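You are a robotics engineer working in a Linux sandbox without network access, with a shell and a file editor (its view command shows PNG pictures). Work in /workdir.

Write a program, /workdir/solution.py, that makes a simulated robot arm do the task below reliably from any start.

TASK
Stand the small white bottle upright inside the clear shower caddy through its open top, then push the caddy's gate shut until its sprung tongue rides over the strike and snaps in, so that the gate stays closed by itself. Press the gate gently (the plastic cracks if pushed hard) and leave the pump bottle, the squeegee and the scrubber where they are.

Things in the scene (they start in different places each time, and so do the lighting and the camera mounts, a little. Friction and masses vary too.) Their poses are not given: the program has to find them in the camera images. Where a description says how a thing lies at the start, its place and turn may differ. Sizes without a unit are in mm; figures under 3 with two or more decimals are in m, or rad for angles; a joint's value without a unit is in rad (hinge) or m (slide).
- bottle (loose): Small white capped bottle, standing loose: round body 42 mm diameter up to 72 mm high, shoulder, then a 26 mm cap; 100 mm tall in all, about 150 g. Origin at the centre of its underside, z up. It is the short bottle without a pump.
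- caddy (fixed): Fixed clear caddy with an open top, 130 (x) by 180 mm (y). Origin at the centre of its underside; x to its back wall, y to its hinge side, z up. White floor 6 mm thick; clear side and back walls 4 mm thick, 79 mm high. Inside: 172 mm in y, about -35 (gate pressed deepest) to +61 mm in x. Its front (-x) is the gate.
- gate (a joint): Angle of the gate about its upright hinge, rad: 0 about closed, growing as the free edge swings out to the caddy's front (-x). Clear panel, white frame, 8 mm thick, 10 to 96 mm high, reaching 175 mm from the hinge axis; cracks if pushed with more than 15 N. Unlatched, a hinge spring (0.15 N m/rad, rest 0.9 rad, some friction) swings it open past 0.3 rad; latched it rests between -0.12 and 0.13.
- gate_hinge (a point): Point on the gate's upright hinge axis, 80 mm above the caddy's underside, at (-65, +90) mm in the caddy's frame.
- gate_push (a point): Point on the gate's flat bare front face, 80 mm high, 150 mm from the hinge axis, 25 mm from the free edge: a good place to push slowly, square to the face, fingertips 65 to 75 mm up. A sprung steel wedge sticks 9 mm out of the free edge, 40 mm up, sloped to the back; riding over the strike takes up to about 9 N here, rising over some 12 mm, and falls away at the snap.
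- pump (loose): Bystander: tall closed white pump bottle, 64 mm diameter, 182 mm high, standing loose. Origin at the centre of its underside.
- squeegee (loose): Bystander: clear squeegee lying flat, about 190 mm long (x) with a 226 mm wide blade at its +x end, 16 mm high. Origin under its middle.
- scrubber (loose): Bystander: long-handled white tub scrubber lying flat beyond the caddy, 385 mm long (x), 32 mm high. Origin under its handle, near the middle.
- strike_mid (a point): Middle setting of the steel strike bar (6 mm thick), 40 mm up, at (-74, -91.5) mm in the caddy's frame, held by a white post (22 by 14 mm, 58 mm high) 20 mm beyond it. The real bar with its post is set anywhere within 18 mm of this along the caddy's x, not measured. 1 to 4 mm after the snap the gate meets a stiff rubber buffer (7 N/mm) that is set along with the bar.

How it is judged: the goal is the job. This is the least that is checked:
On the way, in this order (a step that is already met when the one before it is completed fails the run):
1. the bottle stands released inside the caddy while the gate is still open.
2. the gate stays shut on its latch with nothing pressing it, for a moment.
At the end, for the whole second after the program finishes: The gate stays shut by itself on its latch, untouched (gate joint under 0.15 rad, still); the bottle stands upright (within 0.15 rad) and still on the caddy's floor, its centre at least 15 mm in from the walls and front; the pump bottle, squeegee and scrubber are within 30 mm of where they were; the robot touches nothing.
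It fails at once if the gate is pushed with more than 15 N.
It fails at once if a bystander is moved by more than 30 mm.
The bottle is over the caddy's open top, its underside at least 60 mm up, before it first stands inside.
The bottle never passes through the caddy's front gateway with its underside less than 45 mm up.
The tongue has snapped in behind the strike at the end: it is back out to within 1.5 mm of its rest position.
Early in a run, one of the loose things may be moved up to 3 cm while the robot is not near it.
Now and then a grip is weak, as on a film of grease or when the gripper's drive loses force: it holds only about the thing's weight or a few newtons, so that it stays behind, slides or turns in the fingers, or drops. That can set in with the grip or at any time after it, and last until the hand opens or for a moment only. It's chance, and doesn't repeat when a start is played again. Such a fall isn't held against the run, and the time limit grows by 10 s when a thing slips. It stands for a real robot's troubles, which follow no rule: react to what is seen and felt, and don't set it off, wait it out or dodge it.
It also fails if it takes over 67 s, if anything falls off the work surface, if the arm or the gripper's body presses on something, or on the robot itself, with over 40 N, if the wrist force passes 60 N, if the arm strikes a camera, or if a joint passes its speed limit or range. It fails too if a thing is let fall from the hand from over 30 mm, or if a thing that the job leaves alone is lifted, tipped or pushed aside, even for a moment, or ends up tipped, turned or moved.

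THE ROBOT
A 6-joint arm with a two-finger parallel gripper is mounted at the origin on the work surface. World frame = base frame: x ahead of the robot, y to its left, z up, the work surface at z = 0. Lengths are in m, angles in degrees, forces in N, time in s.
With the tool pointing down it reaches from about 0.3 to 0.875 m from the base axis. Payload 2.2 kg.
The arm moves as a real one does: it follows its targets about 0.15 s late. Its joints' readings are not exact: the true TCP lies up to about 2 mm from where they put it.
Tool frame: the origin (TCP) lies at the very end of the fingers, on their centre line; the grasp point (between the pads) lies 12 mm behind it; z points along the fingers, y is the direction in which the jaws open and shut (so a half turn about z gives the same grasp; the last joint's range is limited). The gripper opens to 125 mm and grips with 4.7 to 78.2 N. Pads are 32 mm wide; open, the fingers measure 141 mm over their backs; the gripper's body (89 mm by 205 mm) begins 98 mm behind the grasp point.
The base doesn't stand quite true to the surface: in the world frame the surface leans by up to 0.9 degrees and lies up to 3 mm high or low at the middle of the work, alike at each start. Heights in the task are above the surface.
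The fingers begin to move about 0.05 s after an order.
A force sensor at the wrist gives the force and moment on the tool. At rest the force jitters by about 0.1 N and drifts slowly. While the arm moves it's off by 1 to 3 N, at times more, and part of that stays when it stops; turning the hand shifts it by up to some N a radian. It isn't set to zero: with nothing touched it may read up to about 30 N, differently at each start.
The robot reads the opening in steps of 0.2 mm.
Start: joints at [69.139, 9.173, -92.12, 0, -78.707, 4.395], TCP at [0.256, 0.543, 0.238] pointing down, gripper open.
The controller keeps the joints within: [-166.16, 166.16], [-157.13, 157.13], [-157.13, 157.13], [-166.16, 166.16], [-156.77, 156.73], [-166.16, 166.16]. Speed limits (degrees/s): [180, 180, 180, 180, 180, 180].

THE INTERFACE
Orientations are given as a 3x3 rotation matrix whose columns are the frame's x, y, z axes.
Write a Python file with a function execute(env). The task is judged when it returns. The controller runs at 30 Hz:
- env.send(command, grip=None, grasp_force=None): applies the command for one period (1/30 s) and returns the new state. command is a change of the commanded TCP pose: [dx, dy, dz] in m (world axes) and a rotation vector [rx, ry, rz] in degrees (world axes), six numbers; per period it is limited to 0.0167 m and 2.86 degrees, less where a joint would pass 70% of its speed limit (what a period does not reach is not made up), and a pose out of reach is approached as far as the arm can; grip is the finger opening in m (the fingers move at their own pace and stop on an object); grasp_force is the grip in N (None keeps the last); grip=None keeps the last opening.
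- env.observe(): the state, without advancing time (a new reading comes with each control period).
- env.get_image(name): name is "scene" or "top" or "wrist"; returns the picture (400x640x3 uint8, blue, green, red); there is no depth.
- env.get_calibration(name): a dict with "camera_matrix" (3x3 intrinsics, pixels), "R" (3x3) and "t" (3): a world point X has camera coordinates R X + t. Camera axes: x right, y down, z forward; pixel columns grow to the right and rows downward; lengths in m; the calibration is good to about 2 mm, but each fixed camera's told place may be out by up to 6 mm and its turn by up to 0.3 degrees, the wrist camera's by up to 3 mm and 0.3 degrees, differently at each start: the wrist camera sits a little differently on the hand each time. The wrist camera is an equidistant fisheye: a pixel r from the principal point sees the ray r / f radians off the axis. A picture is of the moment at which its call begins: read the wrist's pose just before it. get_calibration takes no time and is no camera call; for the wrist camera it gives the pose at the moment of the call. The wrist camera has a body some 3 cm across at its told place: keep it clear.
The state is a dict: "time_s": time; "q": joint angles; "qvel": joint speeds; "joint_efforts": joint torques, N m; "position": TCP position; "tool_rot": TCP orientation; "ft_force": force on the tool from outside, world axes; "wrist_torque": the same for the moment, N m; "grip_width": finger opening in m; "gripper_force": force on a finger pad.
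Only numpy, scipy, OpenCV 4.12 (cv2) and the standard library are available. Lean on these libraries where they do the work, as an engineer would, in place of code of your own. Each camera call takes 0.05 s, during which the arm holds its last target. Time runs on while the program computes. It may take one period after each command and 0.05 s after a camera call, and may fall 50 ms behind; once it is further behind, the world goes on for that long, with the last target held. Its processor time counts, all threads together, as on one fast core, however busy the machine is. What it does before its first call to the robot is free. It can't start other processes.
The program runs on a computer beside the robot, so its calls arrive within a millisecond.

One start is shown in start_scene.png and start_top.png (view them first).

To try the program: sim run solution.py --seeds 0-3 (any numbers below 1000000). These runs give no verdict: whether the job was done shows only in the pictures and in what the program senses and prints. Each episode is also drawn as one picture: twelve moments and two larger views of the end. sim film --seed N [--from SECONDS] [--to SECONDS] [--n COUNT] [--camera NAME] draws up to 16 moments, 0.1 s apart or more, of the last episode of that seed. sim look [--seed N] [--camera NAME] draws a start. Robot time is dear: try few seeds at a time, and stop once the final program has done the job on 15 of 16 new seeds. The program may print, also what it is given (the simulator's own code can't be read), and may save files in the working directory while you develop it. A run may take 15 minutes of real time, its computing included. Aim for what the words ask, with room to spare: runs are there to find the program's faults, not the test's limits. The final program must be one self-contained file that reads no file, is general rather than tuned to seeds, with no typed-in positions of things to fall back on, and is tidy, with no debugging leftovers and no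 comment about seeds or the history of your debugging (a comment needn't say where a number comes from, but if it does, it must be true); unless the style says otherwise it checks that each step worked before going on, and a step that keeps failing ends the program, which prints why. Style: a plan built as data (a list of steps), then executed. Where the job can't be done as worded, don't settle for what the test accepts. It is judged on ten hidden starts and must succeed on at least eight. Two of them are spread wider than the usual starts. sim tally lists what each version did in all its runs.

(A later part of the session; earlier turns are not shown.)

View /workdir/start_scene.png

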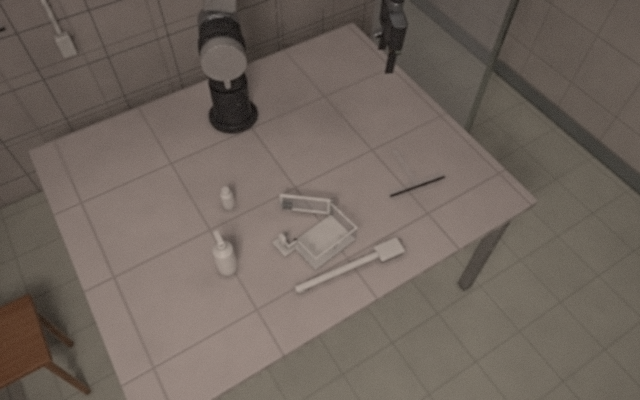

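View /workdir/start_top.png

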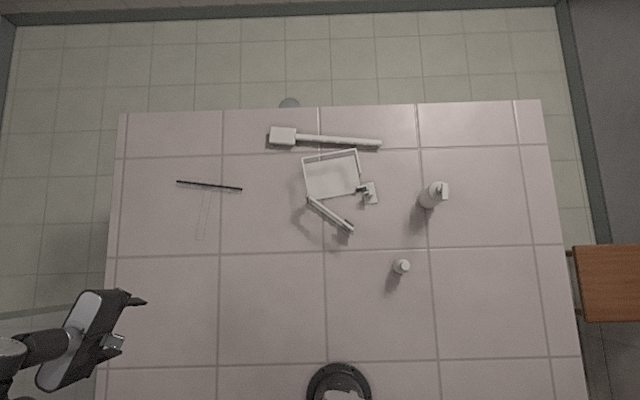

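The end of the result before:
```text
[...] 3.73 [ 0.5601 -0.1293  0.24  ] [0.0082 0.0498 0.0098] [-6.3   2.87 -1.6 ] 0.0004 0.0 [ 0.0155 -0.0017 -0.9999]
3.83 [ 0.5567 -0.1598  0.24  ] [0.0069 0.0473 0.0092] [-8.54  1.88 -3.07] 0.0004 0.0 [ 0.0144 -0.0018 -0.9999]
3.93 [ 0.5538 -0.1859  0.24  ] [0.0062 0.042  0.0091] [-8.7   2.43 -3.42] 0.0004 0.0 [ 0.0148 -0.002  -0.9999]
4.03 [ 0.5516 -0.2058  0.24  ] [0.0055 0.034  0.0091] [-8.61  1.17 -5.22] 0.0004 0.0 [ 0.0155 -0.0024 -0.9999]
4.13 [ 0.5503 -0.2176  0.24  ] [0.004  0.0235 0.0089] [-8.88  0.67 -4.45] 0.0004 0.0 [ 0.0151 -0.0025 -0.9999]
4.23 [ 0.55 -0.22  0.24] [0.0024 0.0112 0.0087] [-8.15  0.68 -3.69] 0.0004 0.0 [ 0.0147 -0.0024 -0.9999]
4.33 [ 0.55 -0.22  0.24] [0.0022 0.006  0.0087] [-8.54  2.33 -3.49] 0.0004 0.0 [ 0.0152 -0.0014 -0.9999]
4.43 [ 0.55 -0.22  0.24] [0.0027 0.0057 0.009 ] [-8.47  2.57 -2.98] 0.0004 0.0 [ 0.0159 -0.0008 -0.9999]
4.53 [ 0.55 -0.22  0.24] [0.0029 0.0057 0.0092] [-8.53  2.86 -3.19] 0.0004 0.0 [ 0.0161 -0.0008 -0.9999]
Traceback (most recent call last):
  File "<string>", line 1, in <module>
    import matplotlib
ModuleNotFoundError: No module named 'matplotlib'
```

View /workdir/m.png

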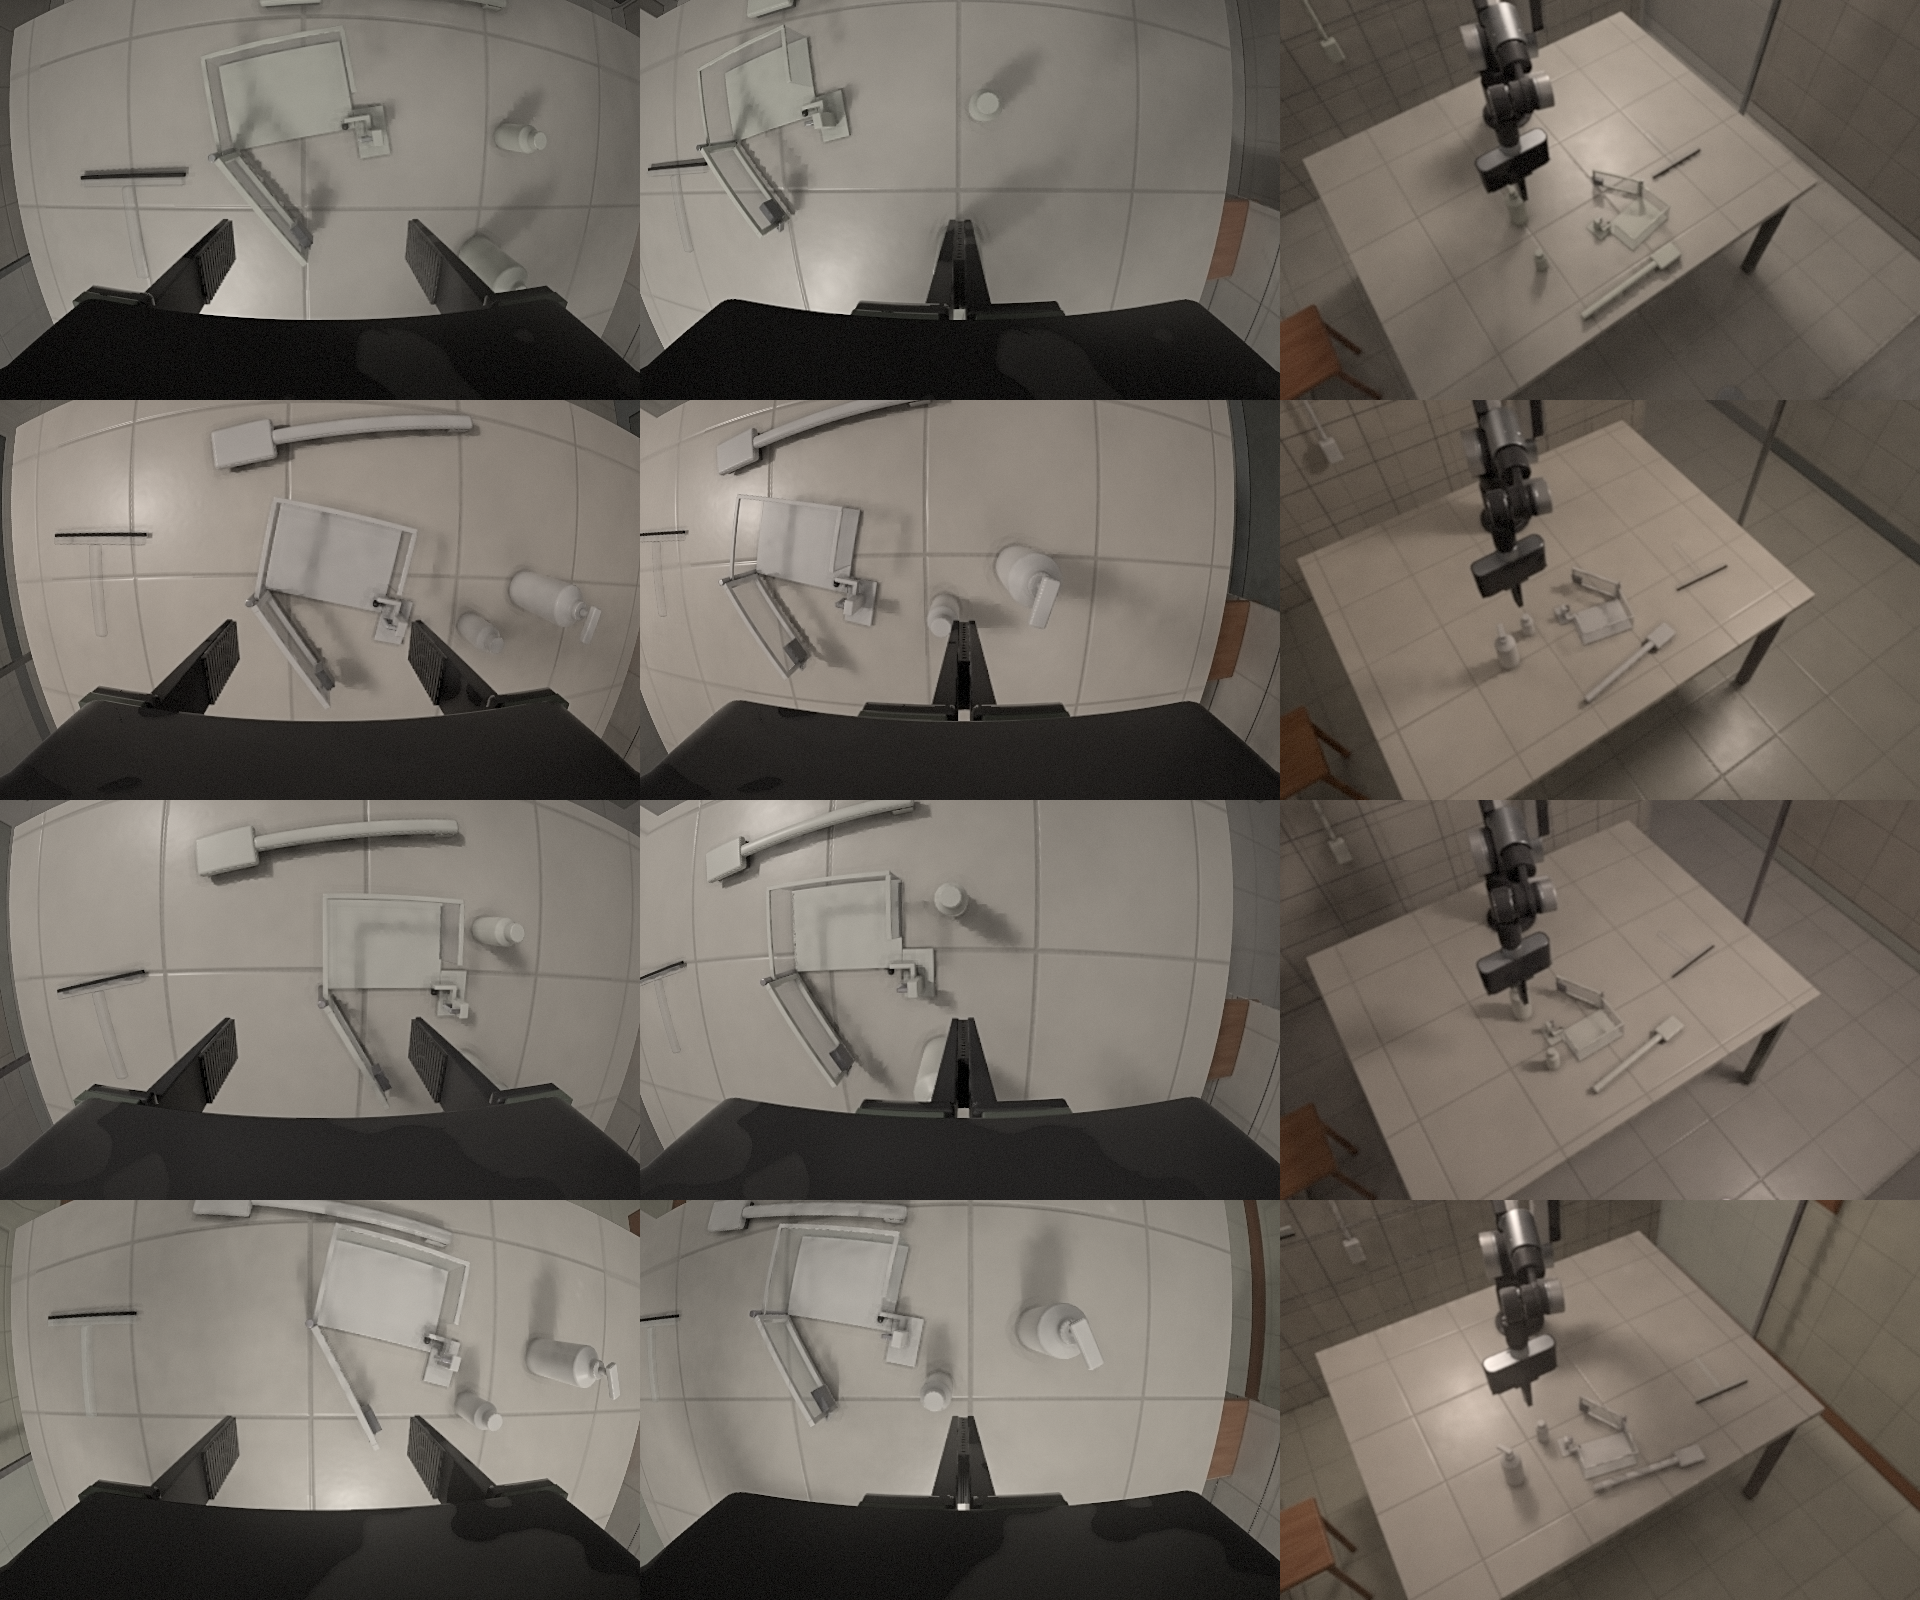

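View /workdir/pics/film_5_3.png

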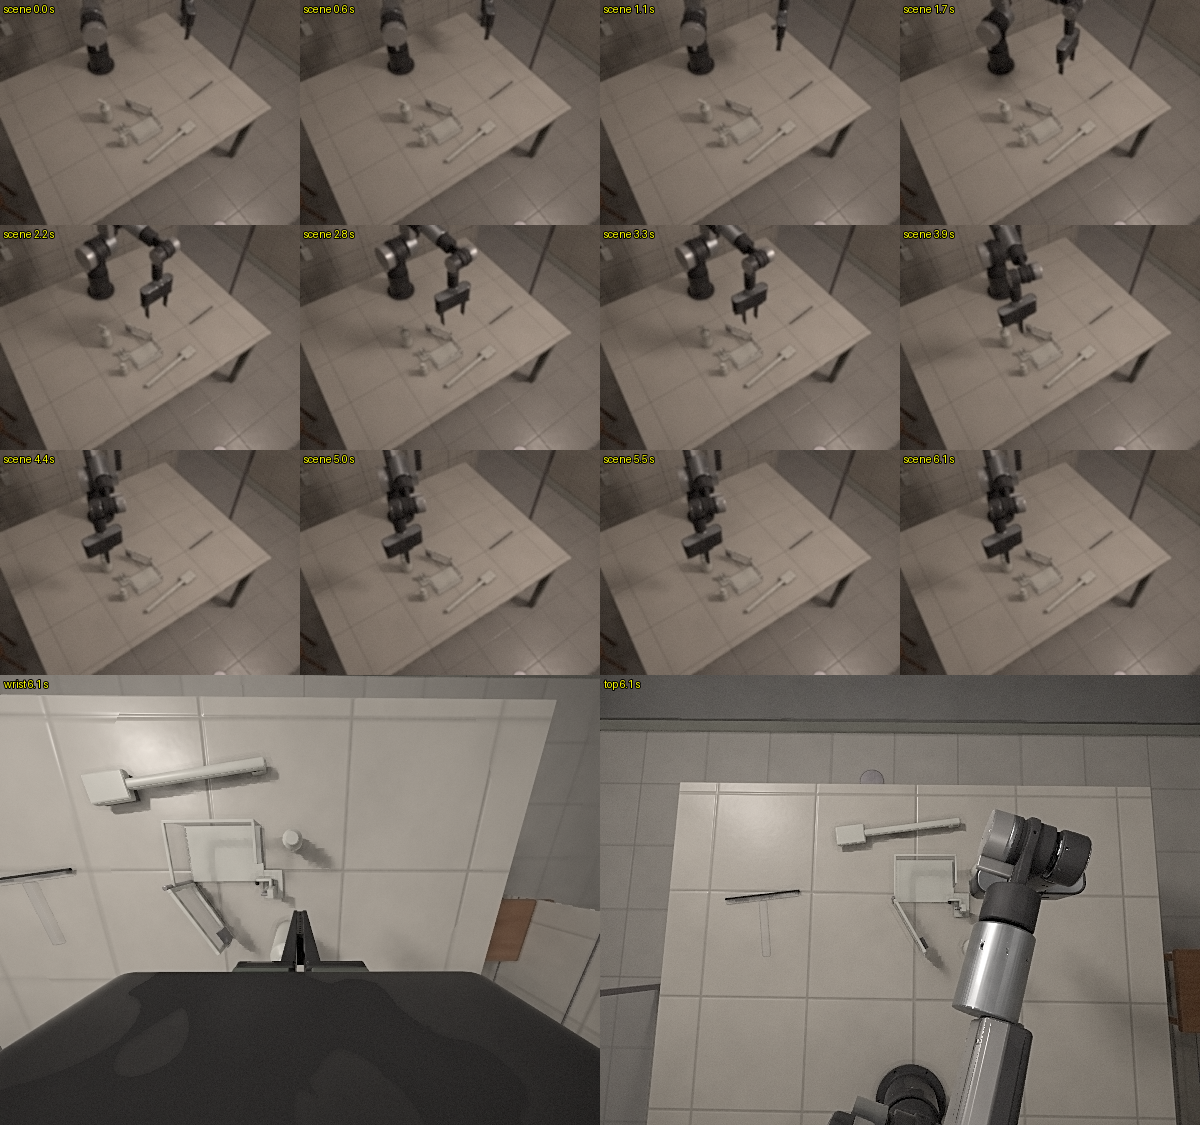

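```bash
cd /workdir; python3 -c "
import cv2,numpy as np,pickle
def g(s,i,x,y,w=300,h=240):
    v,log=pickle.load(open(f'data/s{s}.pkl','rb'))
    a=(v[i][2].astype(float)+v[i+1][2])/2
    a=np.clip((a[y:y+h,x:x+w]-50)*2,0,255).astype(np.uint8)
    return cv2.resize(a,None,fx=3.2,fy=3.2,interpolation=cv2.INTER_CUBIC)
cv2.imwrite('z.png',np.vstack([np.hstack([g(3,8,90,55),g(4,6,330,15)]),np.hstack([g(2,6,180,80),g(2,8,170,70)])]))
"
```

View /workdir/z.png

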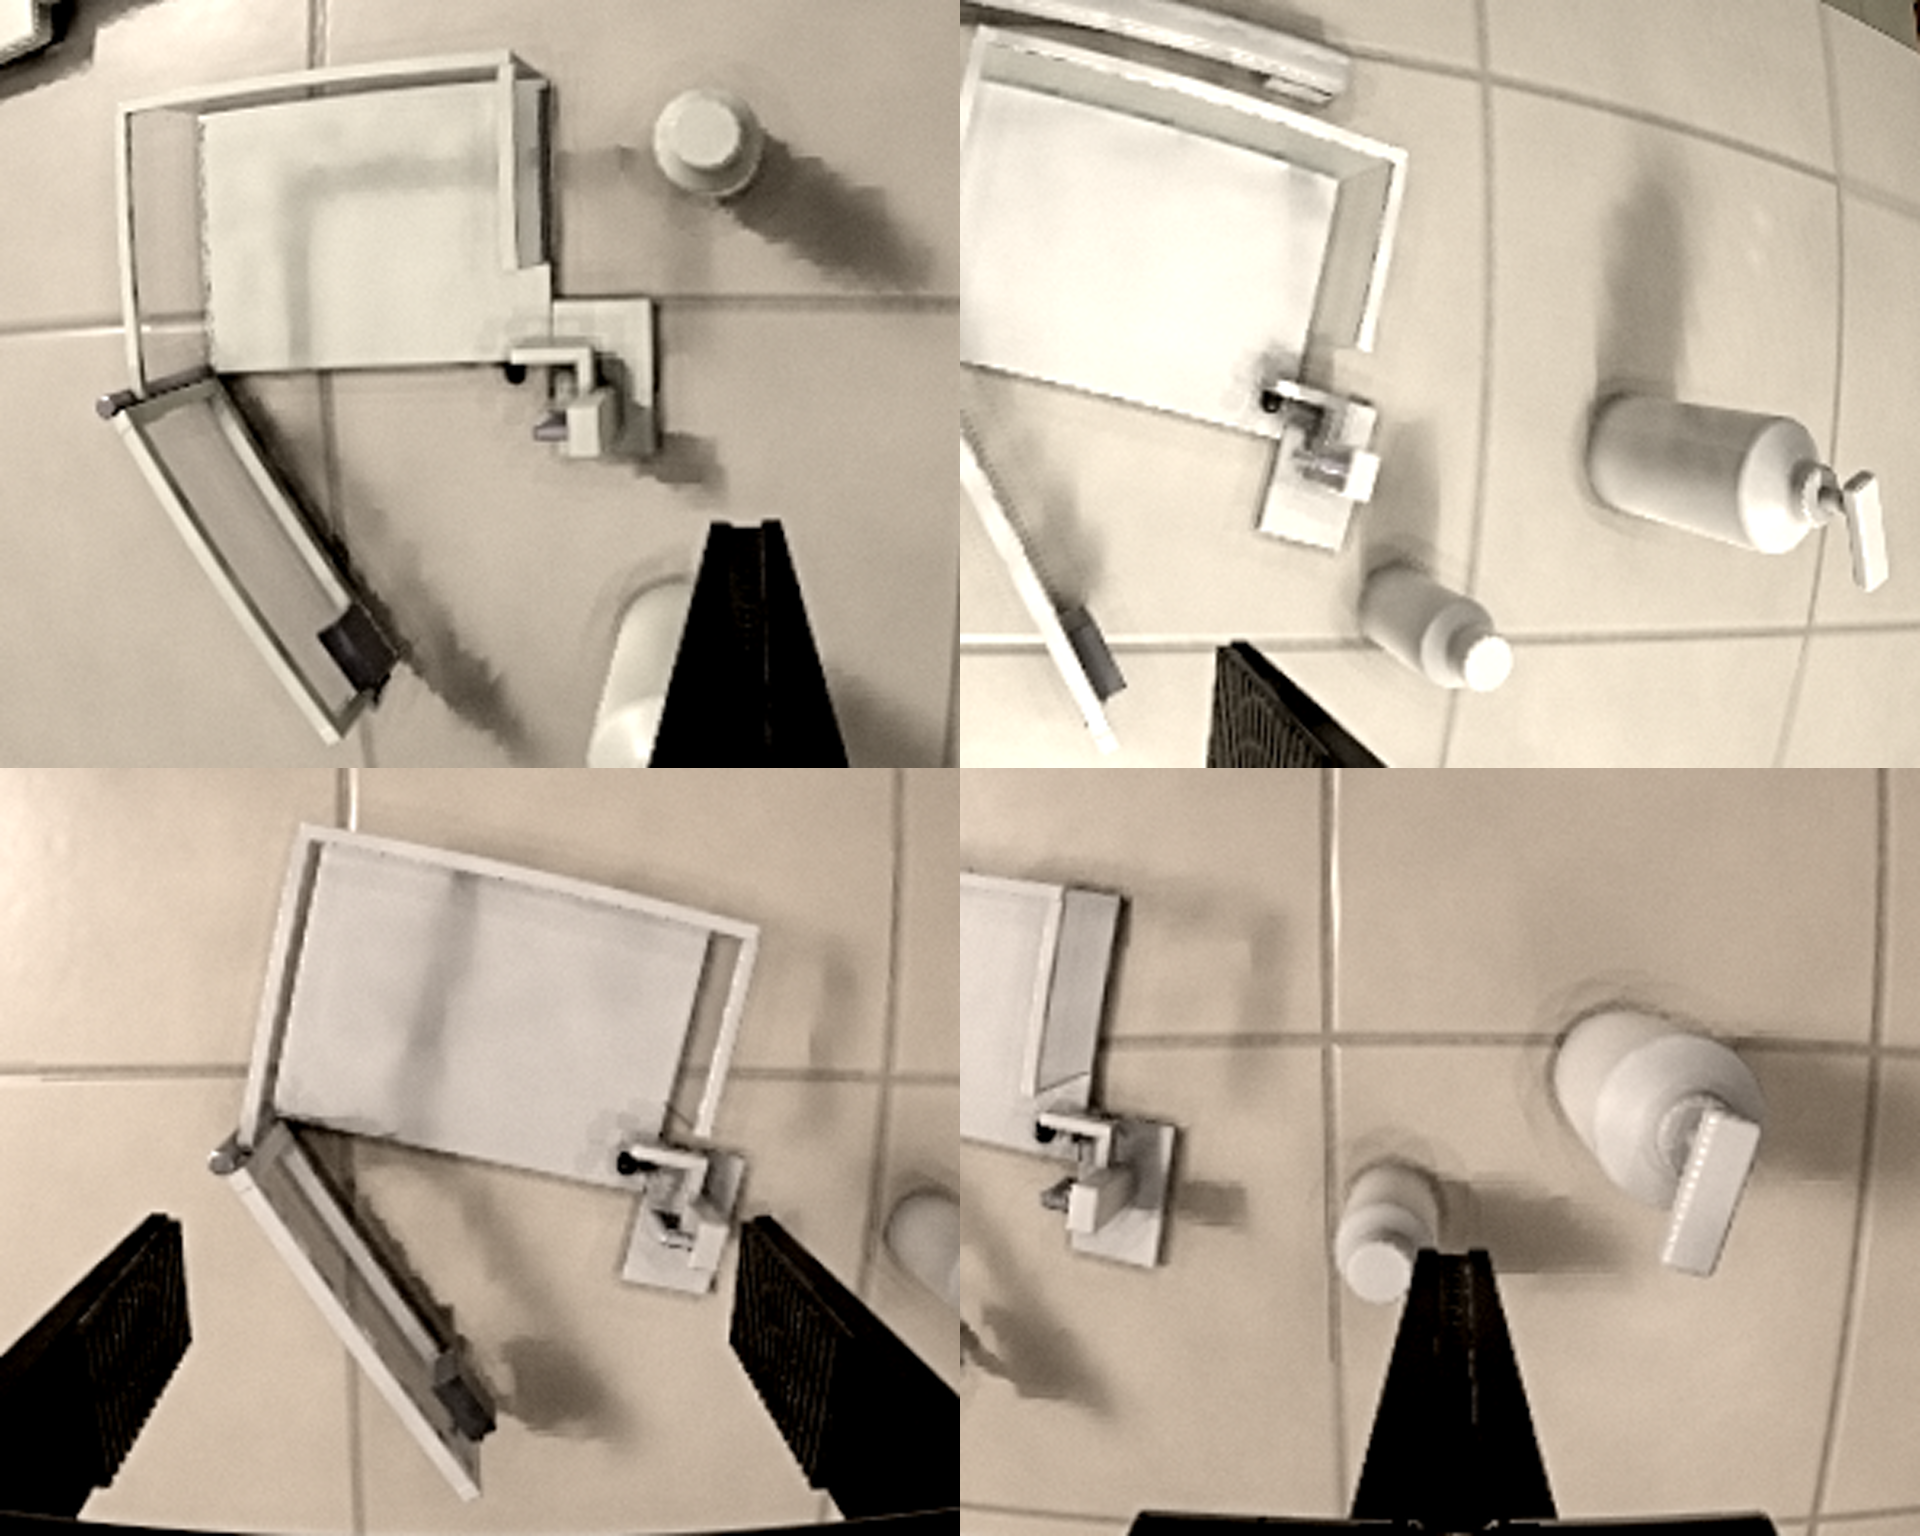

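```bash
cd /workdir; cat > vis.py <<'E'
import cv2
import numpy as np
from scipy import ndimage, optimize
from scipy.spatial.transform import Rotation

MM = 1e-3
UP = np.array([0.0, 0.0, 1.0])


def unit(v):
    return v / (np.linalg.norm(v, axis=-1, keepdims=True) + 1e-12)


def heading(angle):
    """Horizontal unit vector(s) at the given angle(s) from the x axis."""
    return np.stack([np.cos(angle), np.sin(angle), np.zeros_like(angle)], -1)


def turn(angle):
    """Rotation matrix (or matrices) about the vertical."""
    return Rotation.from_rotvec(np.multiply.outer(angle, UP)).as_matrix()


class View:
    """A calibrated picture, reduced to the strength and direction of its edges."""

    def __init__(self, name, calibration, images):
        self.fisheye = name == "wrist"
        self.K, self.R, self.t = (np.float32(calibration[k]) for k in ("camera_matrix", "R", "t"))
        self.eye = -self.R.T @ self.t
        self.image = np.mean(images, axis=0, dtype=np.float32)
        colour = cv2.cvtColor(self.image, cv2.COLOR_BGR2YCrCb) * np.float32([1, 2, 2])
        colour = cv2.GaussianBlur(colour, None, 0.7)
        gx, gy = (cv2.Scharr(colour, -1, *order, scale=1 / 32) for order in ((1, 0), (0, 1)))
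        # Doubled angles make light-to-dark and dark-to-light edges count alike.
        field = np.dstack([(gx * gx - gy * gy).sum(2), 2 * (gx * gy).sum(2)])
        size = np.sqrt(np.linalg.norm(field, axis=2, keepdims=True)) + 1e-6
        field /= size * (size + 3 * np.median(size))
        if self.fisheye:
            hand = np.uint8(colour[..., 0] < 0.4 * np.median(colour[:300, :, 0]))
            field[cv2.dilate(hand, np.ones((7, 7), np.uint8)) > 0] = 0
        self.sharp = field
        self.soft = cv2.GaussianBlur(field, None, 2.0 if self.fisheye else 0.6)

    def project(self, points):
        """Pixel columns and rows of world points."""
        flat = self.R @ np.float32(points).reshape(-1, 3).T + self.t[:, None]
        x, y, z = flat.reshape(3, *points.shape[:-1])
        if self.fisheye:
            radius = np.sqrt(x * x + y * y) + 1e-9
            scale = np.arctan2(radius, z) / radius
        else:
            scale = 1 / z
        return self.K[0, 0] * x * scale + self.K[0, 2], self.K[1, 1] * y * scale + self.K[1, 2]

    def response(self, points, tangents, soft=False):
        """How well the picture shows an edge along each tangent (-1..1), and the tangent's length in it."""
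        u, v = self.project(points)
        du, dv = self.project(points + tangents * MM)
        du, dv = du - u, dv - v
        edge = cv2.remap(self.soft if soft else self.sharp, u, v, cv2.INTER_LINEAR)
        square = du * du + dv * dv + 1e-12
        return (edge[..., 0] * (dv * dv - du * du) - edge[..., 1] * 2 * du * dv) / square, np.sqrt(square)

    def score(self, points, tangents, soft=False):
        """Mean edge response of each of N outlines (N x M x 3)."""
        match, length = self.response(points, tangents, soft)
        return (match * length).sum(1) / length.sum(1)


def line(*corners, step):
    """Points (m) and tangents along a polyline given in mm, as rows of six."""
    rows = []
    for a, b in zip(np.array(corners[:-1], float), np.array(corners[1:], float)):
        count = max(1, round(np.linalg.norm(b - a) / step))
        rows += [np.r_[(a + (b - a) * (i + 0.5) / count) * MM, unit(b - a)] for i in range(count)]
    return np.array(rows)


def arc(radius, height, half_angle, step):
    """Like line, for an arc about the z axis that is centred on +x (degrees)."""
    angles = np.radians(half_angle) * np.linspace(-1, 1, round(2 * np.radians(half_angle) * radius / step) + 1)
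    return line(*(radius * heading(angles) + height * UP), step=2 * step)


def sides(radius, low, high, step):
    return np.vstack([line((0, y, low), (0, y, high), step=step) for y in (-radius, radius)])


def placed(outline, origins, frames):
    """An outline's points and tangents in the world, for N poses."""
    axes = np.float32(frames).swapaxes(-1, -2)
    outline = np.float32(outline)
    return outline[:, :3] @ axes + np.float32(origins)[..., None, :], outline[:, 3:] @ axes


def facing(view, origins, axes):
    """Frames with z along a round thing's axis and x towards the camera."""
    axes = np.broadcast_to(axes, origins.shape)
    across = unit(np.cross(axes, view.eye - origins))
    return np.stack([np.cross(across, axes), across, axes], -1)


def maximise(score, guess, spread):
    """Best parameters within guess +- spread: a wide search on soft edges, then a narrow one on sharp."""
    guess, spread = np.asarray(guess, float), np.asarray(spread, float)
    for soft, reach in ((True, spread), (False, spread / 4)):
        best = optimize.differential_evolution(
            lambda p: -score(p.T, soft), np.c_[guess - reach, guess + reach], x0=guess, popsize=15, maxiter=30,
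            tol=0.003, seed=0, polish=False, vectorized=True, updating="deferred")
        guess = best.x
    return guess, -best.fun
E
cat > t1.py <<'E'
from vis import *
import pickle
np.set_printoptions(precision=1,suppress=True,linewidth=200)
def load(s):
    v,log=pickle.load(open(f'data/s{s}.pkl','rb'))
    return [View(v[a][0],v[a][1],[x[2] for x in v[a:b]]) for a,b in((0,3),(3,6),(6,8),(8,10))]
def ortho(v,z,c,yaw=0,half=.17,res=.0004):
    g=np.arange(half,-half,-res);X,Y=np.meshgrid(g,g,indexing='ij')
    P=np.dstack([X,Y,0*X])@turn(yaw).T+[c[0],c[1],z]
    u,w=v.project(P);im=np.clip((cv2.remap(v.image,u,w,cv2.INTER_CUBIC)-50)*1.7,0,255).astype(np.uint8)
    return im
def ray(v,px):
    d=(np.array(px)-v.K[:2,2])/v.K[0,0];r=np.linalg.norm(d)
    return v.R.T@np.r_[d/r*np.sin(r),np.cos(r)]
def hit(v,px,z):
    d=ray(v,px);return v.eye+d*(z-v.eye[2])/d[2]
if __name__=='__main__':
  # measure shapes from two wrist views
  G={1:((282,92),(985-640,107),None,.2),2:((335,155),(304,208),(378,165),-.22),3:((386,146),(310,102),None,0),4:((385,100),(298,183),(400,130),-.22)}
  for s in range(1,5):
    V=load(s)[2:]
    c,b,p,yaw=G[s]
    def fit(f,x0,sp):
        x0=np.array(x0,float);sp=np.array(sp,float)
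        r=optimize.differential_evolution(lambda p:-f(p),np.c_[x0-sp,x0+sp],popsize=8,maxiter=120,seed=0,tol=.002,polish=False);return r.x,-r.fun
    def L(*c):
        c=np.array(c,float);a,b=c[:-1],c[1:];t=np.linspace(.05,.95,12)[:,None,None]
        return np.concatenate([(a+(b-a)*t)*MM,np.broadcast_to(unit(b-a),(12,)+a.shape)],-1).reshape(-1,6)
    def A(r,z,h):
        a=np.radians(h)*np.linspace(-1,1,24);return np.c_[(r*heading(a)+z*UP)*MM,heading(a+np.pi/2)]
    def cad(p):
        x,y,z,yw,o,i,h,f=p
        O=np.vstack([L((-60,90+k,h),(65+k,90+k,h),(65+k,-90-k,h),(-20,-90-k,h)) for k in(o,i)]+[L((-65-f,90+f,6),(65+f,90+f,6),(65+f,-90-f,6),(-65-f,-90-f,6),(-65-f,90+f,6))])
        return np.mean([v.score(*placed(O,np.array([[x,y,z]])*MM,turn(np.radians([yw])))) for v in V])
    x,sc=fit(cad,[*hit(V[0],c,0)*1000,np.degrees(yaw),1,-5,80,0],[15,15,8,6,3,3,6,3]);print(s,'caddy',x,sc)
    cv2.imwrite(f'o{s}.png',np.hstack([ortho(V[0],(x[2]+h)*MM,x[:2]*MM,np.radians(x[3]),half=.24,res=.0005) for h in(5,96)]))
    def bot(p):
        x,y,z,h1,h2=p;o=np.array([[x,y,z]])*MM
        O=np.vstack([A(21,0,90),A(21,h1,120),A(13,100,180),A(13,h2,80),L((0,21,0),(0,21,72)),L((0,-21,0),(0,-21,72))])
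        return np.mean([v.score(*placed(O,o,facing(v,o,UP))) for v in V])
    print('bottle',*fit(bot,[*hit(V[1],b,0)*1000,72,84],[15,15,8,4,6]))
    def pum(p):
        x,y,z,h1,a,l0,l1,w,r2,h2=p;o=np.array([[x,y,z]])*MM
        O=np.vstack([A(32,0,90),A(32,h1,130),A(r2,h2,90),L((0,32,0),(0,32,h1)),L((0,-32,0),(0,-32,h1))])
        H=L((l0,w,182),(l1,w,182),(l1,-w,182),(l0,-w,182),(l0,w,182))
        return np.mean([v.score(*placed(O,o,facing(v,o,UP)))+.5*v.score(*placed(H,o,turn(np.radians([a])))) for v in V])
    if p: print('pump',*fit(pum,[*hit(V[1],p,0)*1000,130,{2:160,4:205}[s],-10,40,9,14,155],[15,15,8,15,15,6,10,3,4,12]))
E
time python3 t1.py; python3 -c "
import cv2,numpy as np
cv2.imwrite('z.png',np.vstack([cv2.imread(f'o{s}.png') for s in (2,4)]))"
```

View /workdir/z.png

```text
1 caddy [709.3 107.9   2.2  10.2  -1.7  -2.   79.    2.2] 0.7248222231864929
bottle [ 658.7 -242.8   -1.8   73.9   83.1] 0.5432764291763306
2 caddy [613.9  41.2  -1.6 -12.2   1.9  -3.3  74.2  -0.1] 0.7380363941192627
bottle [ 508.9 -187.4   -3.    75.9   81.9] 0.38562747836112976
pump [ 571.4 -294.    -3.1  127.8  166.1  -12.1   36.2    8.9   12.   156.5] 0.8515322208404541
3 caddy [635.5 -34.3  -4.2   0.6   0.7  -4.3  85.   -0.2] 0.7749209403991699
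bottle [ 665.9 -199.4   -3.2   75.9   85.9] 0.5644253492355347
4 caddy [707.1 -33.6   2.1 -12.    1.4  -4.4  75.1  -1.4] 0.7239174842834473
bottle [ 542.7 -179.1   -2.9   73.3   78.5] 0.5078662633895874
pump [ 628.9 -327.1   -5.6  127.6  207.2  -11.2   36.7    7.9   12.9  151.5] 1.004957914352417

real	0m19.108s
user	0m21.275s
sys	0m0.345s
```

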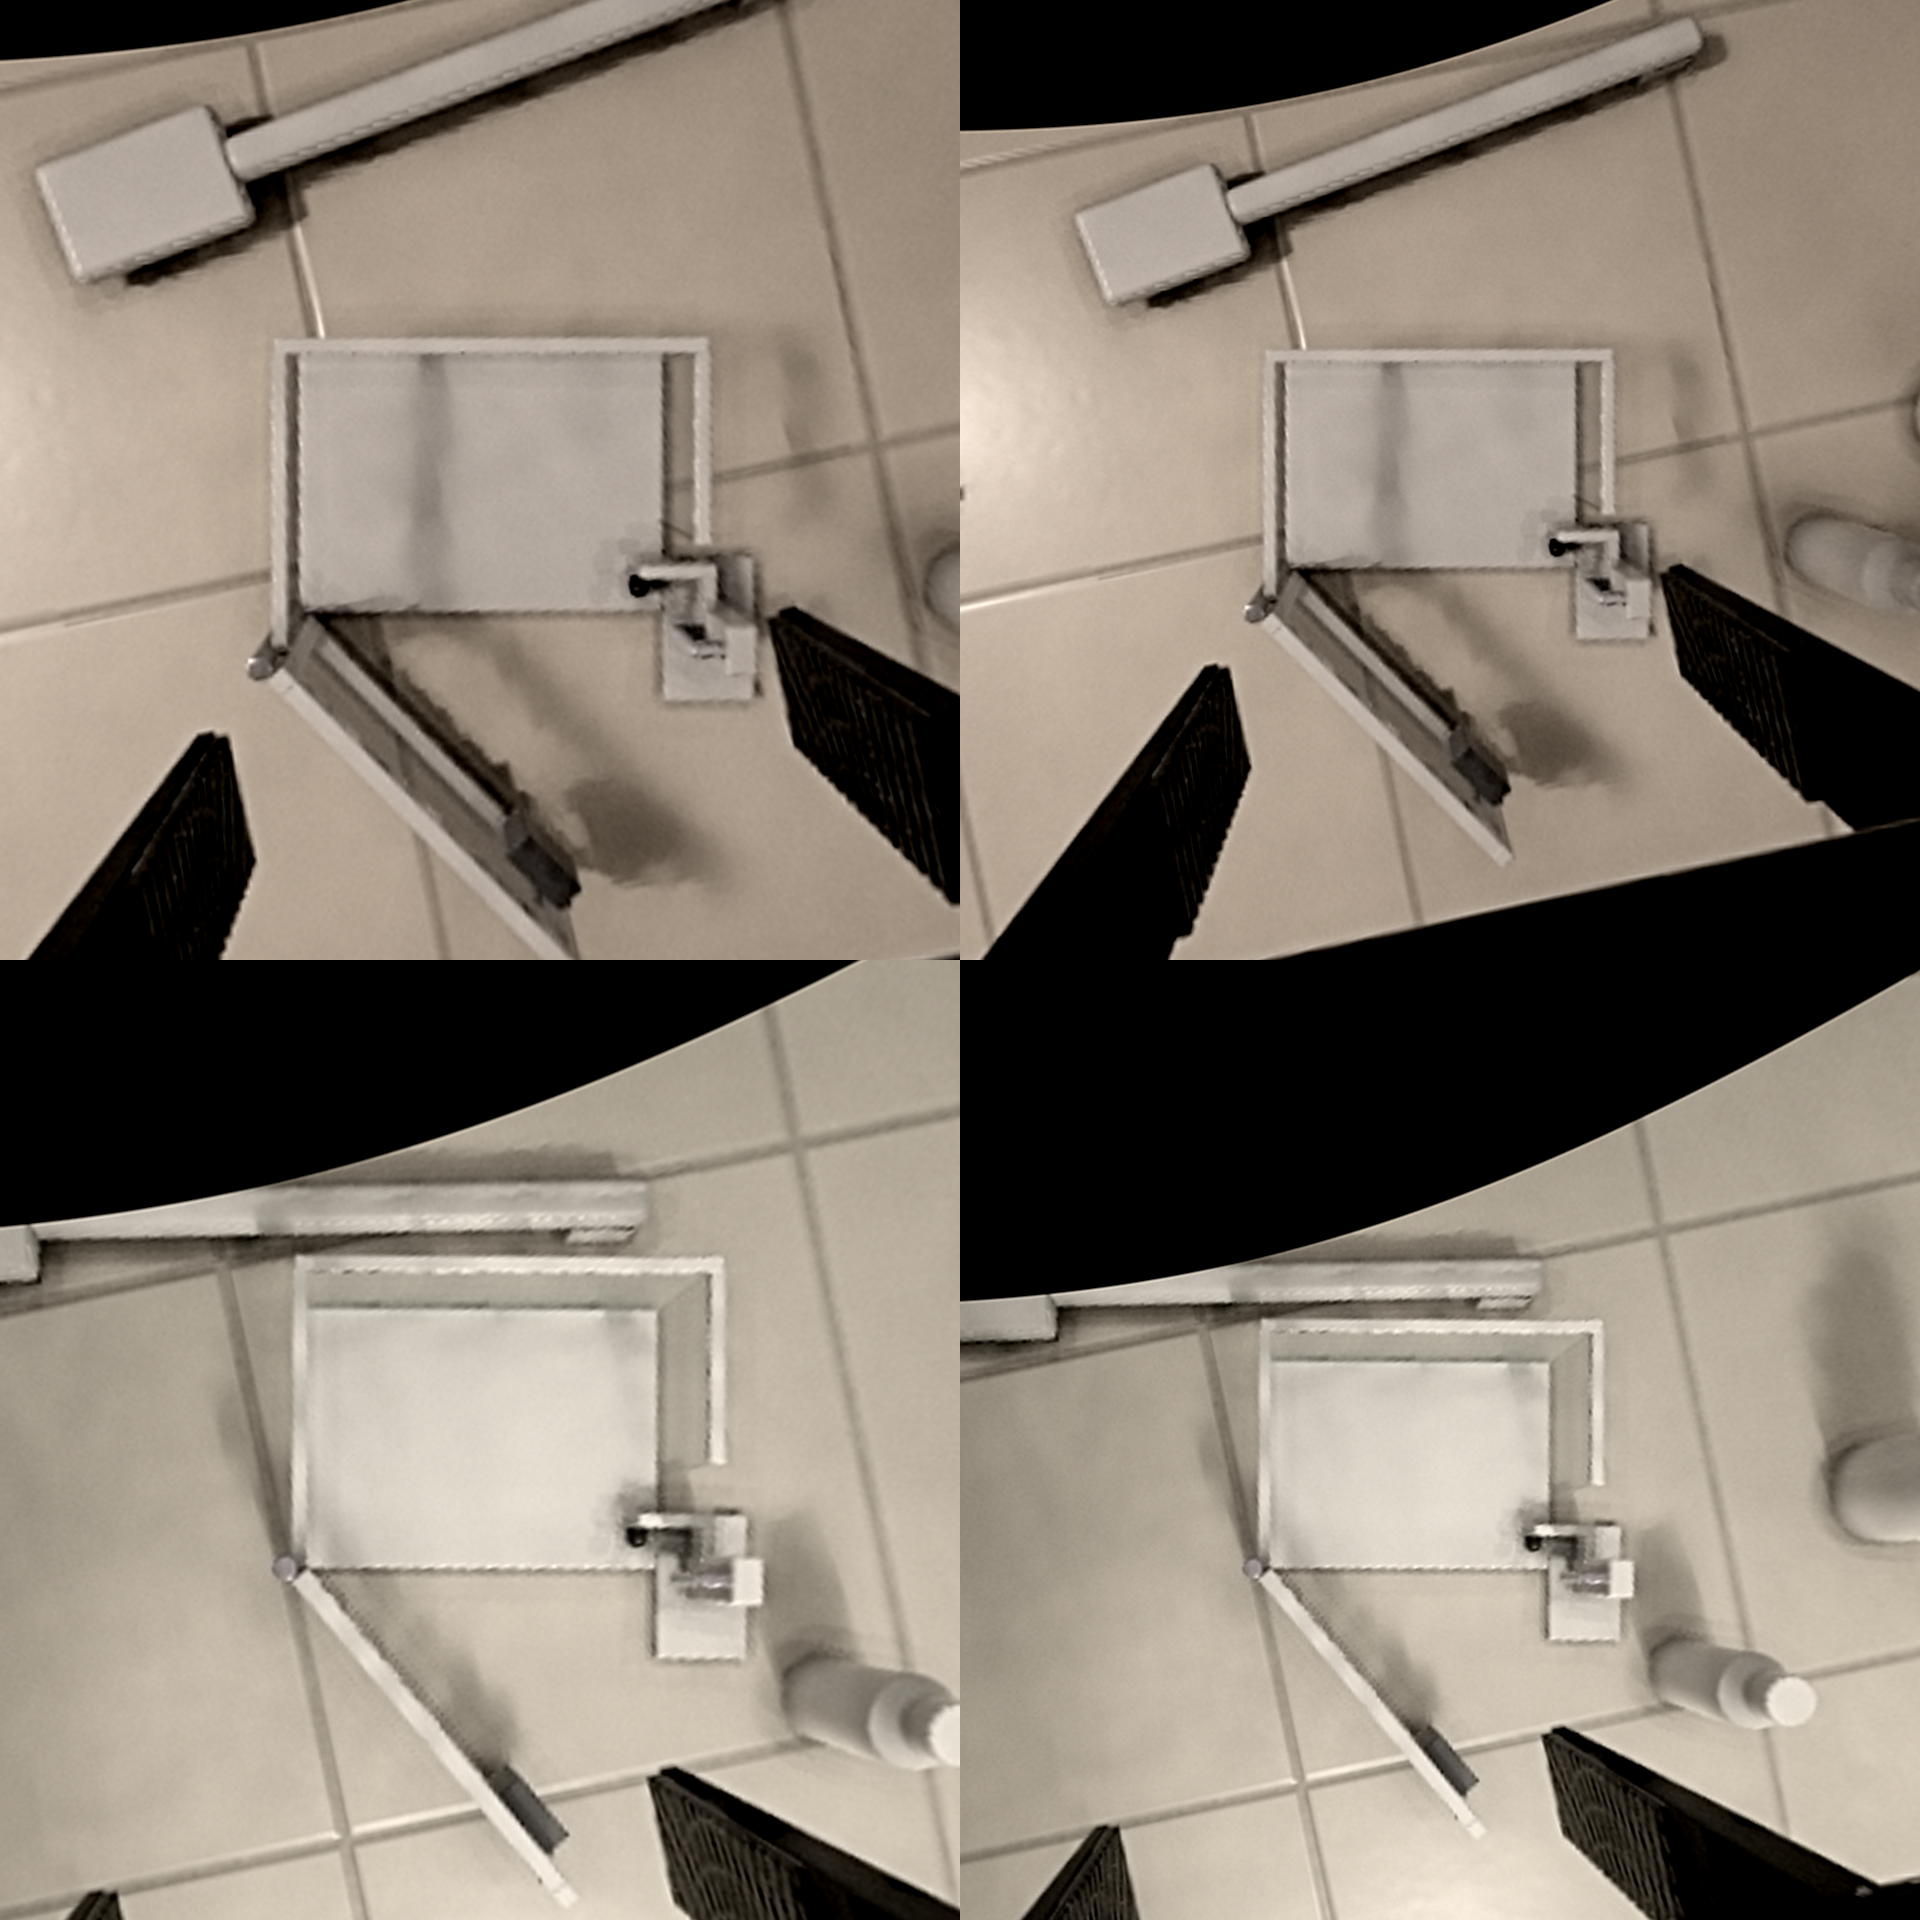

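```bash
cd /workdir; cat >> vis.py <<'E'


# Outlines: the edges of each thing that show in a picture, in its own frame.
CADDY = np.vstack([
    line((-65, 90, 6), (65, 90, 6), (65, -90, 6), (-65, -90, 6), (-65, 90, 6), step=8),     # floor
    line((-70, -90, 6), (-110, -90, 6), (-110, -132, 6), (-40, -132, 6), step=8),           # latch plate
    line((-60, 91, 80), (66, 91, 80), (66, -91, 80), (-20, -91, 80), step=8),               # rim, outside
    line((-60, 85, 80), (60, 85, 80), (60, -85, 80), (-20, -85, 80), step=8)])              # rim, inside
GATE = np.vstack([line((x, -20, z), (x, -175, z), step=step) for x in (-4, 4) for z, step in ((96, 6), (15, 20))])
BOTTLE = np.vstack([arc(21, 0, 90, 10), sides(21, 0, 72, 12), arc(21, 73, 130, 8), arc(13, 100, 180, 6)])
BOTTLE_LYING = line((-50, 21, 21), (24, 21, 21), (33, 13, 21), (50, 13, 21), (50, -13, 21), (33, -13, 21),
                    (24, -21, 21), (-50, -21, 21), (-50, 21, 21), step=4)
PUMP = np.vstack([arc(32, 0, 90, 12), sides(32, 0, 128, 16), arc(32, 128, 130, 12)])
PUMP_HEAD = line((-12, 9, 182), (37, 9, 182), (37, -9, 182), (-12, -9, 182), (-12, 9, 182), step=5)

CELL = 5 * MM
GRID = np.stack(np.meshgrid(np.arange(0, 0.95, CELL), np.arange(-0.9, 0.9, CELL), [0.0], indexing="ij"), -1)[:, :, 0]
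IN_REACH = np.abs(np.linalg.norm(GRID, axis=2) - 0.59) < 0.32


def peaks(scores, count):
    """Indices of the highest local maxima of a score map over GRID."""
    cells = np.argwhere((scores == ndimage.maximum_filter(scores, 9)) & (scores > 0))
    return [tuple(cell) for cell in cells[np.argsort(-scores[tuple(cells.T)])[:count]]]


def pooled(scores):
    """A score map widened by the amount that cameras may disagree."""
    return cv2.GaussianBlur(cv2.dilate(scores, np.ones((3, 3), np.uint8)), None, 0.7) + 0.2 * scores


def spot_flat(views, outline, yaw_step, area, count):
    """Likely (origin, yaw) of an outline of level edges, by template matching in plan view."""
    heights = np.unique(outline[:, 2])
    half = int(np.linalg.norm(outline[:, :2], axis=1).max() / CELL) + 2
    plans = [np.dstack([view.response(GRID + z * UP, heading(a), True)[0] for z in heights for a in (0, np.pi / 4)])
             for view in views]
    plans = [np.pad(plan, ((half, half), (half, half), (0, 0))) for plan in plans]
    yaws = np.radians(np.arange(-180, 180, yaw_step))
    scores = []
    for yaw in yaws:
        points, tangents = placed(outline, np.zeros(3), turn(yaw))
        i, j = np.rint(points[:, :2] / CELL).astype(int).T + half
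        layer = 2 * np.searchsorted(heights, outline[:, 2])
        doubled = 2 * np.arctan2(tangents[:, 1], tangents[:, 0])
        template = np.zeros((2 * half + 1, 2 * half + 1, 2 * len(heights)), np.float32)
        template[i, j, layer], template[i, j, layer + 1] = np.cos(doubled), np.sin(doubled)
        scores.append(sum(pooled(cv2.matchTemplate(plan, template, cv2.TM_CCORR)) for plan in plans))
    best = np.argmax(scores, 0)
    return [(GRID[cell], yaws[best[cell]]) for cell in peaks(np.max(scores, 0) * area, count)]


def round_score(views, outline, origins, axes, soft=False):
    return np.mean([v.score(*placed(outline, origins, facing(v, origins, axes)), soft) for v in views], 0)


def spot_standing(views, outline, area, count):
    """Likely origins of a round thing that stands upright."""
    total = 0
    for view in views:
        scores = np.zeros(area.shape, np.float32)
        batches = np.array_split(GRID[area], area.sum() // 1500 + 1)
        scores[area] = np.concatenate([round_score([view], outline, batch, UP, True) for batch in batches])
        total = total + pooled(scores)
    return [(GRID[cell],total[cell]/len(views)) for cell in peaks(total, count)]
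E
cat > t2.py <<'E'
from t1 import *
import time
cv2.setNumThreads(1)
np.set_printoptions(precision=3)
for s in range(1,5):
    t=time.process_time();V=load(s);print('load',time.process_time()-t)
    t=time.process_time();print(spot_flat(V[:2],CADDY,5,IN_REACH,3),time.process_time()-t)
    for O in(BOTTLE,PUMP):
      for n in (2,3):
        t=time.process_time();print([(a[:2],round(float(b),2)) for a,b in spot_standing(V[:n],O,IN_REACH,4)],time.process_time()-t)
E
python3 t2.py
```

```text
load 0.14385863500000007
[(array([0.71, 0.11, 0.  ]), np.float64(0.17453292519943295)), (array([0.61 , 0.095, 0.   ]), np.float64(2.356194490192345)), (array([ 0.36 , -0.815,  0.   ]), np.float64(0.0))] 3.2578402509999997
[(array([ 0.635, -0.23 ]), 0.33), (array([ 0.665, -0.25 ]), 0.31), (array([0.535, 0.07 ]), 0.3), (array([ 0.44 , -0.195]), 0.28)] 0.396565217
[(array([ 0.66 , -0.245]), 0.31), (array([0.555, 0.06 ]), 0.23), (array([ 0.44 , -0.195]), 0.2), (array([ 0.46 , -0.225]), 0.2)] 0.7995640790000005
[(array([ 0.46, -0.21]), 0.46), (array([0.005, 0.825]), 0.33), (array([0.04 , 0.785]), 0.32), (array([0.115, 0.795]), 0.31)] 0.3336967409999998
[(array([ 0.46, -0.21]), 0.4), (array([0.005, 0.825]), 0.22), (array([0.04 , 0.785]), 0.22), (array([ 0.64 , -0.235]), 0.22)] 0.36187853100000034
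load 0.14777762900000013
[(array([0.615, 0.045, 0.   ]), np.float64(-0.2617993877991494)), (array([0.88, 0.02, 0.  ]), np.float64(-3.141592653589793)), (array([0.525, 0.51 , 0.   ]), np.float64(0.0))] 3.3131259120000003
[(array([ 0.495, -0.19 ]), 0.43), (array([0.11 , 0.705]), 0.29), (array([ 0.545, -0.29 ]), 0.28), (array([0.425, 0.01 ]), 0.26)] 0.37071147400000015
[(array([ 0.495, -0.19 ]), 0.33), (array([ 0.58 , -0.285]), 0.26), (array([0.425, 0.01 ]), 0.21), (array([0.11 , 0.705]), 0.19)] 0.6160883449999996
[(array([ 0.575, -0.29 ]), 0.57), (array([0.045, 0.785]), 0.33), (array([0.   , 0.825]), 0.31), (array([0.1  , 0.815]), 0.3)] 0.25028699900000007
[(array([ 0.575, -0.29 ]), 0.52), (array([ 0.495, -0.185]), 0.25), (array([0.625, 0.51 ]), 0.23), (array([0.045, 0.785]), 0.22)] 0.25669561300000154
load 0.10934734499999976
[(array([ 0.635, -0.04 ,  0.   ]), np.float64(0.0)), (array([ 0.7 , -0.07,  0.  ]), np.float64(-1.6580627893946132)), (array([ 0.88 , -0.095,  0.   ]), np.float64(-3.141592653589793))] 3.124884216
[(array([ 0.44, -0.17]), 0.4), (array([ 0.645, -0.195]), 0.4), (array([0.105, 0.695]), 0.34), (array([ 0.4  , -0.065]), 0.28)] 0.38370834300000034
[(array([ 0.44 , -0.175]), 0.28), (array([ 0.645, -0.195]), 0.28), (array([0.105, 0.695]), 0.23), (array([ 0.4  , -0.065]), 0.21)] 0.7591737829999996
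[(array([ 0.43, -0.18]), 0.48), (array([0.02, 0.8 ]), 0.35), (array([0.11 , 0.795]), 0.33), (array([0.1  , 0.655]), 0.29)] 0.3150379189999999
[(array([ 0.43, -0.18]), 0.35), (array([0.02, 0.8 ]), 0.23), (array([0.11 , 0.795]), 0.22), (array([ 0.405, -0.78 ]), 0.19)] 0.28940365699999937
load 0.1276773029999987
[(array([ 0.7 , -0.03,  0.  ]), np.float64(-0.2617993877991494)), (array([ 0.445, -0.605,  0.   ]), np.float64(0.0)), (array([ 0.16 , -0.605,  0.   ]), np.float64(0.0))] 4.4240229599999985
[(array([ 0.515, -0.17 ]), 0.48), (array([ 0.605, -0.325]), 0.31), (array([0.1, 0.7]), 0.27), (array([ 0.645, -0.345]), 0.23)] 0.4658837860000027
[(array([ 0.515, -0.17 ]), 0.33), (array([ 0.64 , -0.345]), 0.23), (array([ 0.605, -0.32 ]), 0.21), (array([0.1, 0.7]), 0.18)] 0.6296176920000001
[(array([ 0.625, -0.325]), 0.55), (array([0.03, 0.79]), 0.34), (array([0.165, 0.705]), 0.32), (array([0.095, 0.805]), 0.31)] 0.27259391400000155
[(array([ 0.625, -0.325]), 0.53), (array([0.54, 0.04]), 0.27), (array([0.03, 0.79]), 0.23), (array([ 0.475, -0.55 ]), 0.22)] 0.44217439499999855
```

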